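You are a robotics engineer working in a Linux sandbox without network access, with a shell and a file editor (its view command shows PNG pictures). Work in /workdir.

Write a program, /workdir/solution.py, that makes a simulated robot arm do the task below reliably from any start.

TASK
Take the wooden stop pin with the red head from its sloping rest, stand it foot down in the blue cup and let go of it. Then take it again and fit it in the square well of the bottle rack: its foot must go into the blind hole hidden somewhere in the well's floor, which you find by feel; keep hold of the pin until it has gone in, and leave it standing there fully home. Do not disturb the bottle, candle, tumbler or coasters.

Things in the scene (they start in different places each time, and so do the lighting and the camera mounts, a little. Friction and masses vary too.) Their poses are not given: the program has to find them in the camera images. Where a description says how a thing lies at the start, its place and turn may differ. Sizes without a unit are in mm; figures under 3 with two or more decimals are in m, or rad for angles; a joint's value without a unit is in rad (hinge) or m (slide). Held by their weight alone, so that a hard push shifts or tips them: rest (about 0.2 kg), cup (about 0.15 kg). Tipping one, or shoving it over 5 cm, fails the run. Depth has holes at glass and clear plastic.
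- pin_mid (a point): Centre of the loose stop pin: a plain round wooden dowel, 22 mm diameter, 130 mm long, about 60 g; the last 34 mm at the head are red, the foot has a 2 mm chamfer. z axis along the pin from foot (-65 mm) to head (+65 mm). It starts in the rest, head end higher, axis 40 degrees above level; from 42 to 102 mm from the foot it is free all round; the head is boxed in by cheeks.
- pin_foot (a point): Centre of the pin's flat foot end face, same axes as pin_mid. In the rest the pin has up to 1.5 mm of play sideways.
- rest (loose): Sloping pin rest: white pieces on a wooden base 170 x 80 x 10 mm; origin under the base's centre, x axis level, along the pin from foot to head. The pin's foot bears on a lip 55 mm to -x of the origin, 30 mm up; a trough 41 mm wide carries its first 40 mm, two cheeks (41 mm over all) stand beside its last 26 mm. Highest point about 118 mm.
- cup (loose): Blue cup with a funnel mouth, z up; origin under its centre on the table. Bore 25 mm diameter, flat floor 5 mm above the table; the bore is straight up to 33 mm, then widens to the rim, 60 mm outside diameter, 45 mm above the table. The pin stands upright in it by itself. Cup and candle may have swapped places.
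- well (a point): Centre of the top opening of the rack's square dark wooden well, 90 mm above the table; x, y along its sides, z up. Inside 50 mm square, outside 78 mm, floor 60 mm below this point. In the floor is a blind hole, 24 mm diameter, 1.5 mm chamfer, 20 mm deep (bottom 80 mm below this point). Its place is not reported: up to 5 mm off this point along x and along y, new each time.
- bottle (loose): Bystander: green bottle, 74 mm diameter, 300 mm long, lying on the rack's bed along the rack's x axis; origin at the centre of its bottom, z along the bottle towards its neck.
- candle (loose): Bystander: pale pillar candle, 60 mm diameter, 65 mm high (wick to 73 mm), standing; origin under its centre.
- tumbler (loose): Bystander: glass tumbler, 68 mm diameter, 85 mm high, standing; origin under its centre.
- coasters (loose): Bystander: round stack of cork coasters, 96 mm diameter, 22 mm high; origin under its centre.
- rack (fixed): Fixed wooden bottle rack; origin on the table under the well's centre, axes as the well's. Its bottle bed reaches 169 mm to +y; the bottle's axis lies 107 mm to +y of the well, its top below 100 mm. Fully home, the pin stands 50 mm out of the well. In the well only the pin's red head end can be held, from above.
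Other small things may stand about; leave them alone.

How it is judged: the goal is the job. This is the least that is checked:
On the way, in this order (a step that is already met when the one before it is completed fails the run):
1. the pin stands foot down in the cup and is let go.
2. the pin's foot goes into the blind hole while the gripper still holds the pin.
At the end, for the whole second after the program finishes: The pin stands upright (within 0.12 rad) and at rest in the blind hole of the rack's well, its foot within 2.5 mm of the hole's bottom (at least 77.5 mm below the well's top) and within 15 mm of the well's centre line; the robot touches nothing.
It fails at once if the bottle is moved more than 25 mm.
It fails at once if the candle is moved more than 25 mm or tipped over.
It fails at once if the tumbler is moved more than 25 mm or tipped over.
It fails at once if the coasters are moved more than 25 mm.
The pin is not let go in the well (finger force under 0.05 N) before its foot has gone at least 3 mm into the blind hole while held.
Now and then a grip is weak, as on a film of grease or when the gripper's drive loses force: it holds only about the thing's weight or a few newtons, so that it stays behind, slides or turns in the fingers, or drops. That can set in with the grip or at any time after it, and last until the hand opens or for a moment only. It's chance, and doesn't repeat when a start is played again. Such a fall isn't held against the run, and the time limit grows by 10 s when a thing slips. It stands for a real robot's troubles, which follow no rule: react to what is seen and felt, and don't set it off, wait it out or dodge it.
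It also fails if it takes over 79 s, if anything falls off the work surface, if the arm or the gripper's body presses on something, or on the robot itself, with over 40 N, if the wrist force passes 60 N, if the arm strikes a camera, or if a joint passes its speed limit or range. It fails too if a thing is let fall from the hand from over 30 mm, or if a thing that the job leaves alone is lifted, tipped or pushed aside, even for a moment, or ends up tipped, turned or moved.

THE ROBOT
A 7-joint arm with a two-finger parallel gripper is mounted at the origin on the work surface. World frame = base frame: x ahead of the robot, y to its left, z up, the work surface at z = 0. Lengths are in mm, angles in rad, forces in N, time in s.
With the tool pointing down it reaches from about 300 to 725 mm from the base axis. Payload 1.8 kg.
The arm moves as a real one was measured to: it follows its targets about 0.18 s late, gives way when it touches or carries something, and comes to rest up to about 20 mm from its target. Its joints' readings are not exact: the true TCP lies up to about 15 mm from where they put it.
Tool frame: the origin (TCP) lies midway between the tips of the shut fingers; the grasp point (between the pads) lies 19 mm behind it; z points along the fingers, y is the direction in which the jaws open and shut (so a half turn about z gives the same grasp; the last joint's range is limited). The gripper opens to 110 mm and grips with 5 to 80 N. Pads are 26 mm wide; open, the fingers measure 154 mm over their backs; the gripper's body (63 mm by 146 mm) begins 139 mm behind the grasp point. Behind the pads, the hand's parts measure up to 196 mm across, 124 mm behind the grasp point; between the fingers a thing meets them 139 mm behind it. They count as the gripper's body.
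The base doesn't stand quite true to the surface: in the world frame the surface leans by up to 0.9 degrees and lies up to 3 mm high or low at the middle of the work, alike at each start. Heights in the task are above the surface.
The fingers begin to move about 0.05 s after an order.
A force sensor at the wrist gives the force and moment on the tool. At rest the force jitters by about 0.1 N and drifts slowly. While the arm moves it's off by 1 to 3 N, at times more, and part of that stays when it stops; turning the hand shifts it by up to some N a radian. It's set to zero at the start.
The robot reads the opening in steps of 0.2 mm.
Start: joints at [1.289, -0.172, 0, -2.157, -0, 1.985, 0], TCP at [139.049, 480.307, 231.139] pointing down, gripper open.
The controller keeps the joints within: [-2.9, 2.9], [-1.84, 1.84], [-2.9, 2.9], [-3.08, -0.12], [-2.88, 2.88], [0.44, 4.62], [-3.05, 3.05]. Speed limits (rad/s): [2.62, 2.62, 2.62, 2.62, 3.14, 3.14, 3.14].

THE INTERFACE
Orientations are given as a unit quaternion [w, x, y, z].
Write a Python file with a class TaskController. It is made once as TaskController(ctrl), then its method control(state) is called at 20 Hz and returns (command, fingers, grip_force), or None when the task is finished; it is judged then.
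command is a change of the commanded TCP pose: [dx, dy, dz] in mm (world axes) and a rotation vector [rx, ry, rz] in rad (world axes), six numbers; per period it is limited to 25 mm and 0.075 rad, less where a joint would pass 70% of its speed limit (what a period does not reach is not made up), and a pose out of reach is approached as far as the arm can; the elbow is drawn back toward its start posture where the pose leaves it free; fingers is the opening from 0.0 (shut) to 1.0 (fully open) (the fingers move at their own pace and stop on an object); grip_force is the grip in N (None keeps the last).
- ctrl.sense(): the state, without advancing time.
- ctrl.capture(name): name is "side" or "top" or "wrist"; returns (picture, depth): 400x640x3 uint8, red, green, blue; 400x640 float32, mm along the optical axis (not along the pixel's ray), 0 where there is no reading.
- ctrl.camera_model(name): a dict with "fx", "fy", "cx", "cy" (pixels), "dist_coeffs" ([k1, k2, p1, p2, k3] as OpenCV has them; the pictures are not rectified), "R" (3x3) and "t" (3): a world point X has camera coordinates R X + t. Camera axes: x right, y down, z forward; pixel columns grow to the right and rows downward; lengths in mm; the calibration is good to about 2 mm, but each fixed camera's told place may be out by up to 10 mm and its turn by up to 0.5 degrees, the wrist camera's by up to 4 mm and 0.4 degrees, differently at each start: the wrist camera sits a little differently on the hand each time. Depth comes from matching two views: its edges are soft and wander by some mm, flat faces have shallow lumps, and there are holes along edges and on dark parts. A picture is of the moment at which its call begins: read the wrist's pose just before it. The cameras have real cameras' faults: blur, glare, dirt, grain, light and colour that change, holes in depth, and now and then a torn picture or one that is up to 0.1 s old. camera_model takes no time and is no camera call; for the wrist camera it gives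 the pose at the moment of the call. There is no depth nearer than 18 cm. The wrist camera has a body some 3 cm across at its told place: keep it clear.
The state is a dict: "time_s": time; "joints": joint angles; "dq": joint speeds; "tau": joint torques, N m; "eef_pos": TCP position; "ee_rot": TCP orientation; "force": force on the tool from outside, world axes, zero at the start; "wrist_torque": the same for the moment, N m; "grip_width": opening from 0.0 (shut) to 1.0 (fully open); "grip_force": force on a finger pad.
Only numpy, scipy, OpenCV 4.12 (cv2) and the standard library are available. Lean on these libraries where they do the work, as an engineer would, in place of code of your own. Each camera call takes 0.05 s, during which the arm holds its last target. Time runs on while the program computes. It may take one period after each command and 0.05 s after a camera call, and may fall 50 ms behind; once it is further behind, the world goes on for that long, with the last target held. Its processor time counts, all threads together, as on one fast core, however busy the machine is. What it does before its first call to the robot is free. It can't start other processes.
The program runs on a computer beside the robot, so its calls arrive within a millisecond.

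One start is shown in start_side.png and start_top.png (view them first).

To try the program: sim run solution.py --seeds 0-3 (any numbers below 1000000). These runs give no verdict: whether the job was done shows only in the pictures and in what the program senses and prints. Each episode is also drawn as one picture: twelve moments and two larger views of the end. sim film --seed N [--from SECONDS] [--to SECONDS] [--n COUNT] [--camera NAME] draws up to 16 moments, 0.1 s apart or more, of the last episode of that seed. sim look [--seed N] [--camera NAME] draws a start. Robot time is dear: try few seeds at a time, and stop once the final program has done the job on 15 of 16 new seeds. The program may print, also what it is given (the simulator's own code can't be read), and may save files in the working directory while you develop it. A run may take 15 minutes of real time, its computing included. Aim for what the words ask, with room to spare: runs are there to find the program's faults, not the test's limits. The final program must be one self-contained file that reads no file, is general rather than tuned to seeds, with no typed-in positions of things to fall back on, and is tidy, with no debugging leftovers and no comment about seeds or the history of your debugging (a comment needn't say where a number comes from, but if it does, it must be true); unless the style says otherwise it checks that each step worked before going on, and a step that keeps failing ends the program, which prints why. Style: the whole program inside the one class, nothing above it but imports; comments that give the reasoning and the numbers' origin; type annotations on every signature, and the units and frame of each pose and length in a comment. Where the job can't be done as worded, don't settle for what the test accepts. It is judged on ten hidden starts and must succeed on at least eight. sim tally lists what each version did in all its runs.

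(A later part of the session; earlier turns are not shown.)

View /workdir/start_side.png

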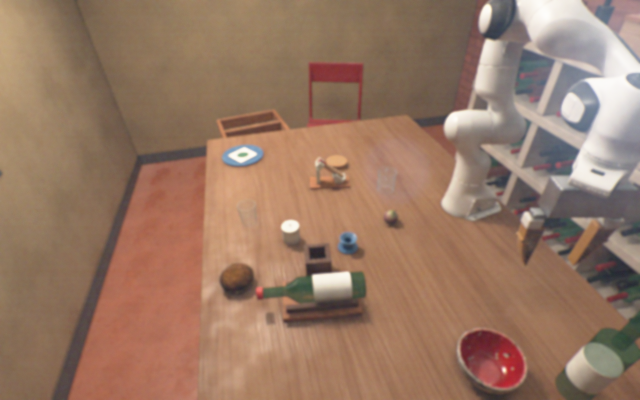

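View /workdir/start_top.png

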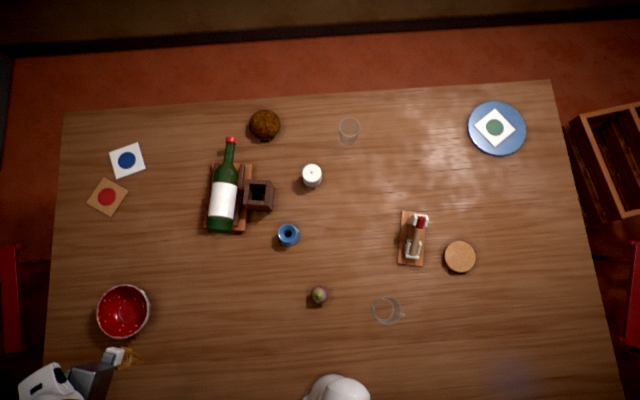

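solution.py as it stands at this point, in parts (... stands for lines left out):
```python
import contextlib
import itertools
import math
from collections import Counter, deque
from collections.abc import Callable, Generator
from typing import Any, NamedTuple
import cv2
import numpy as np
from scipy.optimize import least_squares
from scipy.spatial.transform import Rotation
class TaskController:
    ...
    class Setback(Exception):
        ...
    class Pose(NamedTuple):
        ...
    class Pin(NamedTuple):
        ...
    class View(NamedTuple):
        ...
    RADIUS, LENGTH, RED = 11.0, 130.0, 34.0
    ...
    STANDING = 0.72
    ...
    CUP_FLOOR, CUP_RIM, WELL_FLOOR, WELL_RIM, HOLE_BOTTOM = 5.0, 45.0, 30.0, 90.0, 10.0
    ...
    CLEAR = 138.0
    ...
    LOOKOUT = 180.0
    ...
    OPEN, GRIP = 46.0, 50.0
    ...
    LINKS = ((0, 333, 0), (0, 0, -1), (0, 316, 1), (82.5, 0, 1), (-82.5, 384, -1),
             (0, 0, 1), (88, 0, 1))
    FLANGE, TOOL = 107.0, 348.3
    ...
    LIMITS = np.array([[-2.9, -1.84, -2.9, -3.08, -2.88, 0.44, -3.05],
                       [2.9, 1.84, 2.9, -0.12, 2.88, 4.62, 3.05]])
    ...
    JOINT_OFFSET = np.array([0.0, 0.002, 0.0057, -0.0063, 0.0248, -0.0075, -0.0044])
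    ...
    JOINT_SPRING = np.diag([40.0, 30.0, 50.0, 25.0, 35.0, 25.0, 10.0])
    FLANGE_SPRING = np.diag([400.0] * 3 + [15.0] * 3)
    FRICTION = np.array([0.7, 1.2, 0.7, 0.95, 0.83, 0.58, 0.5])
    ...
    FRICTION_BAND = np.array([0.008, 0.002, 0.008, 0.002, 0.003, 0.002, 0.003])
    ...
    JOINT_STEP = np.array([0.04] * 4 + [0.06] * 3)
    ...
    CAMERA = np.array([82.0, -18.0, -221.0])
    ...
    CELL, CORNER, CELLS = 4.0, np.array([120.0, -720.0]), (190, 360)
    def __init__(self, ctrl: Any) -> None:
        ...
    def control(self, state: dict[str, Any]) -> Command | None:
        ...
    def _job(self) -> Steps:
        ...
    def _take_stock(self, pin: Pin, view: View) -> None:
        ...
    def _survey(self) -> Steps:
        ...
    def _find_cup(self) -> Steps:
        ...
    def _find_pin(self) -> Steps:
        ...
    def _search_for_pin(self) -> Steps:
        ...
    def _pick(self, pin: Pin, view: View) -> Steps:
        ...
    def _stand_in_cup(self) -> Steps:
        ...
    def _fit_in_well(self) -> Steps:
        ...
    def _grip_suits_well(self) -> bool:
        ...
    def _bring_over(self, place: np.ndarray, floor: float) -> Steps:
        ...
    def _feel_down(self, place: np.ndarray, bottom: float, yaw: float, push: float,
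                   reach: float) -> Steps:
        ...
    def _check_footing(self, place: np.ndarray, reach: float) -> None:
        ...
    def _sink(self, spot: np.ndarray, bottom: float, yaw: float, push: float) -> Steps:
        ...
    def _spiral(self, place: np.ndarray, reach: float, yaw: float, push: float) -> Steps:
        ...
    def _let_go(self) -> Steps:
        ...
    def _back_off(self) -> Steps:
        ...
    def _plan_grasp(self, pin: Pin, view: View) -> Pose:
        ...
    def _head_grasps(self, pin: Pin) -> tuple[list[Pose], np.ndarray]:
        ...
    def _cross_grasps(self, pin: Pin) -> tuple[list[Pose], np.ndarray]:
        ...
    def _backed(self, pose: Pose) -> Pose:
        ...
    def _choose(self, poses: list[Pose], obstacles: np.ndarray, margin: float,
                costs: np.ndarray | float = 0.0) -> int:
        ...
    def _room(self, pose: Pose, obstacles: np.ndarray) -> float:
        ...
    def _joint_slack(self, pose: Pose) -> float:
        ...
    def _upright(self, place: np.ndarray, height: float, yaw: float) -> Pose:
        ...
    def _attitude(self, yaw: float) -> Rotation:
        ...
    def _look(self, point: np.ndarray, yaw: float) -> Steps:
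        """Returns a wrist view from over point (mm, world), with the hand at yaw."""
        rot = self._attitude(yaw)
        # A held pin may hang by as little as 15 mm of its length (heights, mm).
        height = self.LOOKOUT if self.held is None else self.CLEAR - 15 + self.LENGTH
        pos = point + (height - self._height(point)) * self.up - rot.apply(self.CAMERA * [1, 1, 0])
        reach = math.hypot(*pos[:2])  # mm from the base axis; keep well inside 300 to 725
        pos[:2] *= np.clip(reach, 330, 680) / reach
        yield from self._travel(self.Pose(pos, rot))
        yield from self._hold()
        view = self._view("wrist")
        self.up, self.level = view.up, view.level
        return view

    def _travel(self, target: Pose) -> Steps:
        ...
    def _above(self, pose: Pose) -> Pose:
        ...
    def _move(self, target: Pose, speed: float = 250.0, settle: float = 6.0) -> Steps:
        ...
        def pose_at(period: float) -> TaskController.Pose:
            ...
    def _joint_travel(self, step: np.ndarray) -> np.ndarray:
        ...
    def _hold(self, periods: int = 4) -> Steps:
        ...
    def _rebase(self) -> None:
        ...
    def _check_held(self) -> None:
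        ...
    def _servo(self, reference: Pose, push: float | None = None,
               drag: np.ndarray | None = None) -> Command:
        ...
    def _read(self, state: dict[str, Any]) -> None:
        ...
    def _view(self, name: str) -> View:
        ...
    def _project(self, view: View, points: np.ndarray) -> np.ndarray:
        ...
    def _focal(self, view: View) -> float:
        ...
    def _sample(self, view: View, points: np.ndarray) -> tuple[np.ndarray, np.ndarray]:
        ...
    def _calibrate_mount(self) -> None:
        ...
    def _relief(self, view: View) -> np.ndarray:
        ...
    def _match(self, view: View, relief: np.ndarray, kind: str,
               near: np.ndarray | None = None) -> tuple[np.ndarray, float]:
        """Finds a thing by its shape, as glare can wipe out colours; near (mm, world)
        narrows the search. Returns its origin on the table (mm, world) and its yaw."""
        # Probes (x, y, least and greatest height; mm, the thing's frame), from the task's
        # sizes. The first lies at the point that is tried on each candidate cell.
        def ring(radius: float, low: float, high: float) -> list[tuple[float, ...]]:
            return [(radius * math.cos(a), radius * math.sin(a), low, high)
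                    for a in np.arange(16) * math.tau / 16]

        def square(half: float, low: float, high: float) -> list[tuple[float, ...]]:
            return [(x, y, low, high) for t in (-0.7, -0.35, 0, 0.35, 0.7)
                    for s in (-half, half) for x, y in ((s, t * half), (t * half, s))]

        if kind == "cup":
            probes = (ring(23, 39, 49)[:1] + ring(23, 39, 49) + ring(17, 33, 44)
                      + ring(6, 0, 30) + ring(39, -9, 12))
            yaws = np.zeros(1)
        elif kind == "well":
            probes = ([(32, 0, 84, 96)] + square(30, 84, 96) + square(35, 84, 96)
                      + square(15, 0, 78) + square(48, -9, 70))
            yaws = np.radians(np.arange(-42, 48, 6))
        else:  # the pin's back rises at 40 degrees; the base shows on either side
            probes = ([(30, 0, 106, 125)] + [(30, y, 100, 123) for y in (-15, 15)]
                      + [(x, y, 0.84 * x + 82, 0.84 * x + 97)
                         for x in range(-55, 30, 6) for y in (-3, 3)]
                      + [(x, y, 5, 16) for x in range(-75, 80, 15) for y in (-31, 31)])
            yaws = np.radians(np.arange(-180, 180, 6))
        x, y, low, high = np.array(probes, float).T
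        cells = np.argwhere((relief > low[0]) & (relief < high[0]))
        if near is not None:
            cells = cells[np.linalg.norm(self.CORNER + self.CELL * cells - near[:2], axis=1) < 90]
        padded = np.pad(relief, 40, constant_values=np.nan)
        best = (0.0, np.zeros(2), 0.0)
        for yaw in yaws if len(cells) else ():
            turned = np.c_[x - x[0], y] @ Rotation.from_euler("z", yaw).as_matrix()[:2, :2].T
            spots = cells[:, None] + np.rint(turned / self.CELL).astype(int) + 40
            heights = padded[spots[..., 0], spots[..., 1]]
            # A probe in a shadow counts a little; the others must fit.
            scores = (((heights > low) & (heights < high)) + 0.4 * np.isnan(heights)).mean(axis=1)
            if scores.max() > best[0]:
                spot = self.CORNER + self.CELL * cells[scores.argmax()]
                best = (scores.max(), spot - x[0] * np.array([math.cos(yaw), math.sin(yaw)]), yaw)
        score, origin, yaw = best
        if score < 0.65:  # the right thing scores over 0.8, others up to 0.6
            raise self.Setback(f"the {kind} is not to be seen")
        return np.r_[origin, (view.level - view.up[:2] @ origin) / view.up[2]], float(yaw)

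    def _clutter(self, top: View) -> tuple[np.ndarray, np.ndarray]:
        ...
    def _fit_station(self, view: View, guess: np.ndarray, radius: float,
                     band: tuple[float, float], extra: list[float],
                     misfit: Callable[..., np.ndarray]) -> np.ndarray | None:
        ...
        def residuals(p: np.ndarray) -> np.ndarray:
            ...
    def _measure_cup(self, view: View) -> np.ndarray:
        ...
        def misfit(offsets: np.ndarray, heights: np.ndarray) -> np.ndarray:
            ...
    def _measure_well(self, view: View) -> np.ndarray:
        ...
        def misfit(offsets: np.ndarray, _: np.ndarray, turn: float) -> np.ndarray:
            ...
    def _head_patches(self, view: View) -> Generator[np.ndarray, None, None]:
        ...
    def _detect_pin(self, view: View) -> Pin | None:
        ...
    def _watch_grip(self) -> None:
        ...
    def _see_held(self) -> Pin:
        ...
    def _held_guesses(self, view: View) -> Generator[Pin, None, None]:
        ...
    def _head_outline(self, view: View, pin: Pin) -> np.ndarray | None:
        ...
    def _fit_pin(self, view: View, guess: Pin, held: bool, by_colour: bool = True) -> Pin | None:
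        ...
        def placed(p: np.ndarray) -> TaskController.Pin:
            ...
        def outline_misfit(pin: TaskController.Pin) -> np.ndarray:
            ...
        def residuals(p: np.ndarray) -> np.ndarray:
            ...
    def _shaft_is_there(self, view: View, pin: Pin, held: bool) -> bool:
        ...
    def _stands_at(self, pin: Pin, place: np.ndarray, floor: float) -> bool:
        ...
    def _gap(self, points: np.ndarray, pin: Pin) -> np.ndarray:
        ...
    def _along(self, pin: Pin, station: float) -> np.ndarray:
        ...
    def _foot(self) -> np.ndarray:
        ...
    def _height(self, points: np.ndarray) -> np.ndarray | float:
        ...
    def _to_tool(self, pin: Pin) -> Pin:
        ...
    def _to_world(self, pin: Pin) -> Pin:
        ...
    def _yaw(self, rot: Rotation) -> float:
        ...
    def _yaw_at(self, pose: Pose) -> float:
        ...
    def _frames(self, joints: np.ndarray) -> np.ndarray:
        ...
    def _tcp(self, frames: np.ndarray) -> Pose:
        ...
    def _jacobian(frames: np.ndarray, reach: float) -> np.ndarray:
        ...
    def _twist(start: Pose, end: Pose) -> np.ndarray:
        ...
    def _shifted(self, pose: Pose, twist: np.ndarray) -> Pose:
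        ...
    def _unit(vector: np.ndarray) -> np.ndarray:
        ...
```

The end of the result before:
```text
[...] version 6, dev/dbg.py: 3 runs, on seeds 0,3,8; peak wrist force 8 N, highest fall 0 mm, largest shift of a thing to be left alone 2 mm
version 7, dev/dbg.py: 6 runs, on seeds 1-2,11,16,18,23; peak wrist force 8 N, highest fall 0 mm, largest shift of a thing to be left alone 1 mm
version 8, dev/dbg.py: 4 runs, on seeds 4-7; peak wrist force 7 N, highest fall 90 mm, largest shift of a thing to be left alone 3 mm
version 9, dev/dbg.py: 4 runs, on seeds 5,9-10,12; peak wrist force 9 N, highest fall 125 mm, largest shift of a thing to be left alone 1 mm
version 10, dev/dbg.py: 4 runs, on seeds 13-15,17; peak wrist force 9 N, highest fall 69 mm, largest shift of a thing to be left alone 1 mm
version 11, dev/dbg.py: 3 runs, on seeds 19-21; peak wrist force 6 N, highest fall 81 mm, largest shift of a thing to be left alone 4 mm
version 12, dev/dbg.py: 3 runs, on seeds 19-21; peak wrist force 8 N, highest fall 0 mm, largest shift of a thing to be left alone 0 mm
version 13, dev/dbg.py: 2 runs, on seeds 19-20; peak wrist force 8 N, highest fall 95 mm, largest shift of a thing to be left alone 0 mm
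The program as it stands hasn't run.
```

```bash
cd /workdir && python3 - <<'E'
s=open('solution.py').read()
def rep(a,b):
    global s
    assert s.count(a)==1,a
    s=s.replace(a,b)
rep("the right thing scores over 0.8, others up to 0.6","the right thing scores over 0.8, others about 0.6 at most")
rep("# A held pin may hang by as little as 15 mm of its length (heights, mm).","# Height of the TCP (mm). A held pin may hang down by all but 15 mm of its length.")
rep("""            probes = (ring(23, 39, 49)[:1] + ring(23, 39, 49) + ring(17, 33, 44)
                      + ring(6, 0, 30) + ring(39, -9, 12))""","""            probes = ring(23, 39, 49) + ring(17, 33, 44) + ring(6, 0, 30) + ring(39, -9, 12)""")
rep("""        # Probes (x, y, least and greatest height; mm, the thing's frame), from the task's
        # sizes. The first lies at the point that is tried on each candidate cell.""","""        # Probes (x, y, least and greatest height; mm, the thing's frame) follow its sizes,
        # with room for the depth's scatter. The first is laid on each candidate cell.""")
open('solution.py','w').write(s)
E
awk 'length>100' solution.py; time sim run solution.py --seeds 100-101
```

```text
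seed 100: ran (36.95 s)
  peaks (forces smoothed over 0.04 s; joint_speed as a share of its limit): {'wrist_N': 6.84, 'joint_speed': 0.37}
  printed:
    Done: the pin stands fully home in the hole.
seed 101: ran (38.2 s)
  peaks (forces smoothed over 0.04 s; joint_speed as a share of its limit): {'wrist_N': 6.71, 'joint_speed': 0.41}
  printed:
    Done: the pin stands fully home in the hole.
seed 100 drawn, picture: /workdir/pics/film_63_100.png
seed 101 drawn, picture: /workdir/pics/film_63_101.png
2 run

real	4m2.027s
user	0m0.063s
sys	0m0.031s
```

View /workdir/pics/film_63_100.png

View /workdir/pics/film_63_101.png

```bash
cd /workdir && sim tally | tail -3
```

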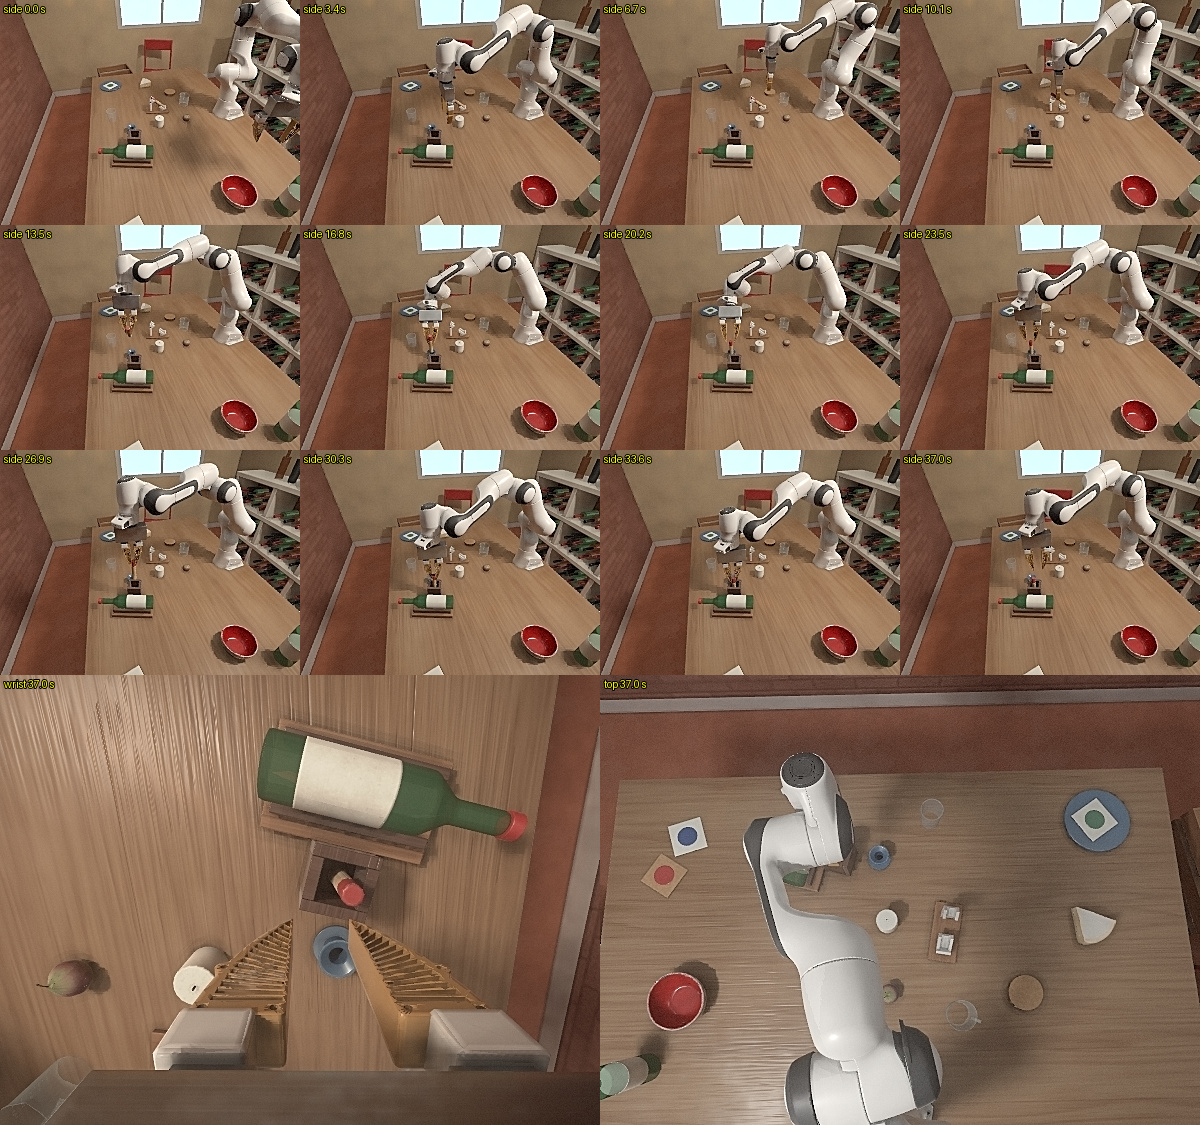

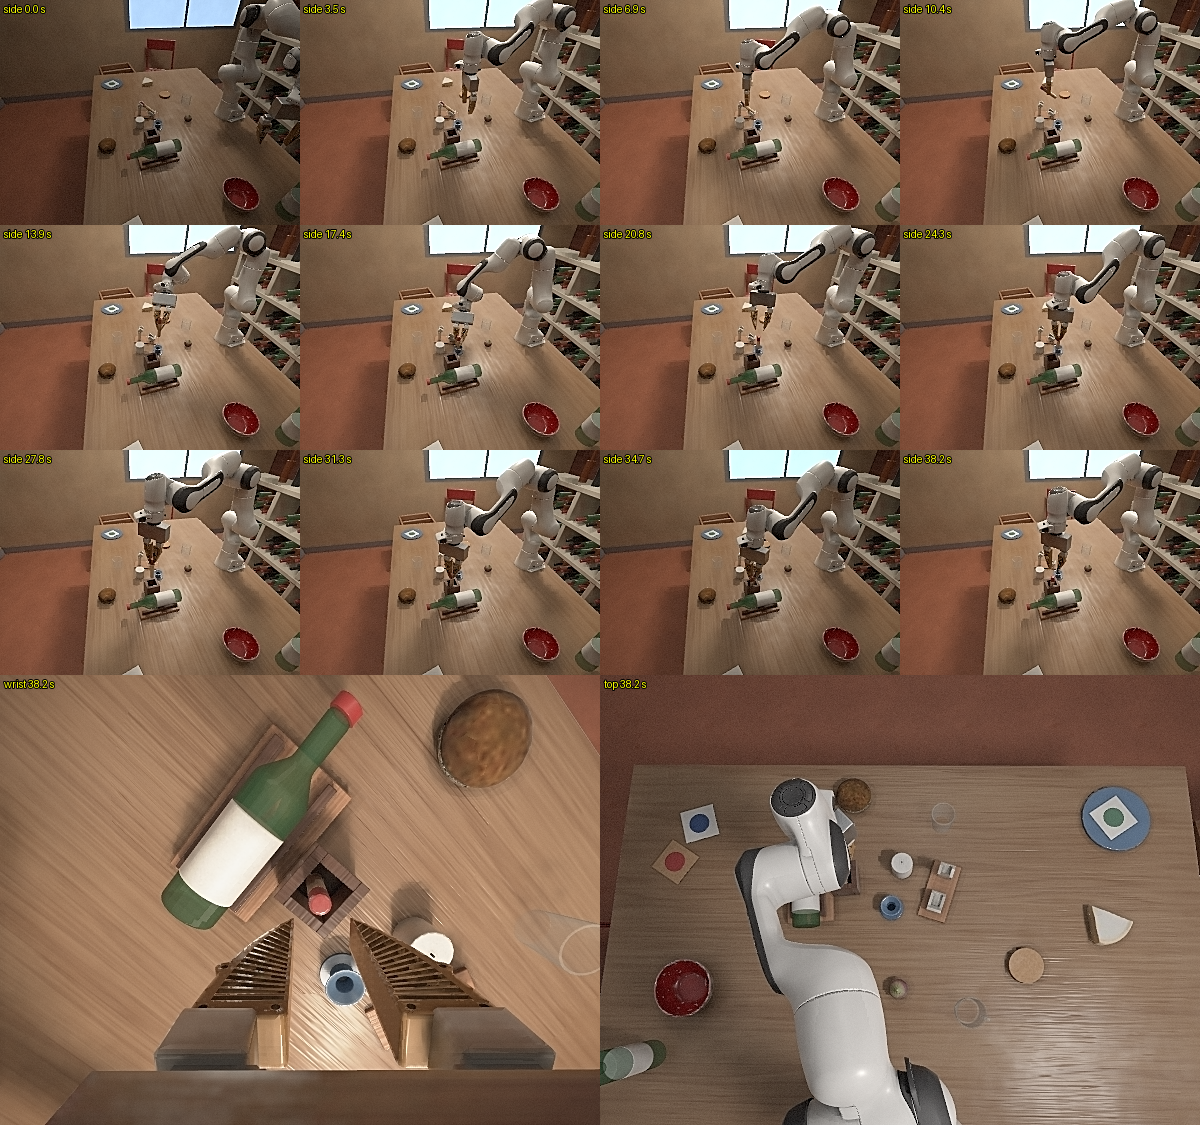

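```text
version 12, dev/dbg.py: 3 runs, on seeds 19-21; peak wrist force 8 N, highest fall 0 mm, largest shift of a thing to be left alone 0 mm
version 13, dev/dbg.py: 2 runs, on seeds 19-20; peak wrist force 8 N, highest fall 95 mm, largest shift of a thing to be left alone 0 mm
version 14, solution.py as it stands: 2 runs, on seeds 100-101; peak wrist force 7 N, highest fall 0 mm, largest shift of a thing to be left alone 0 mm
```

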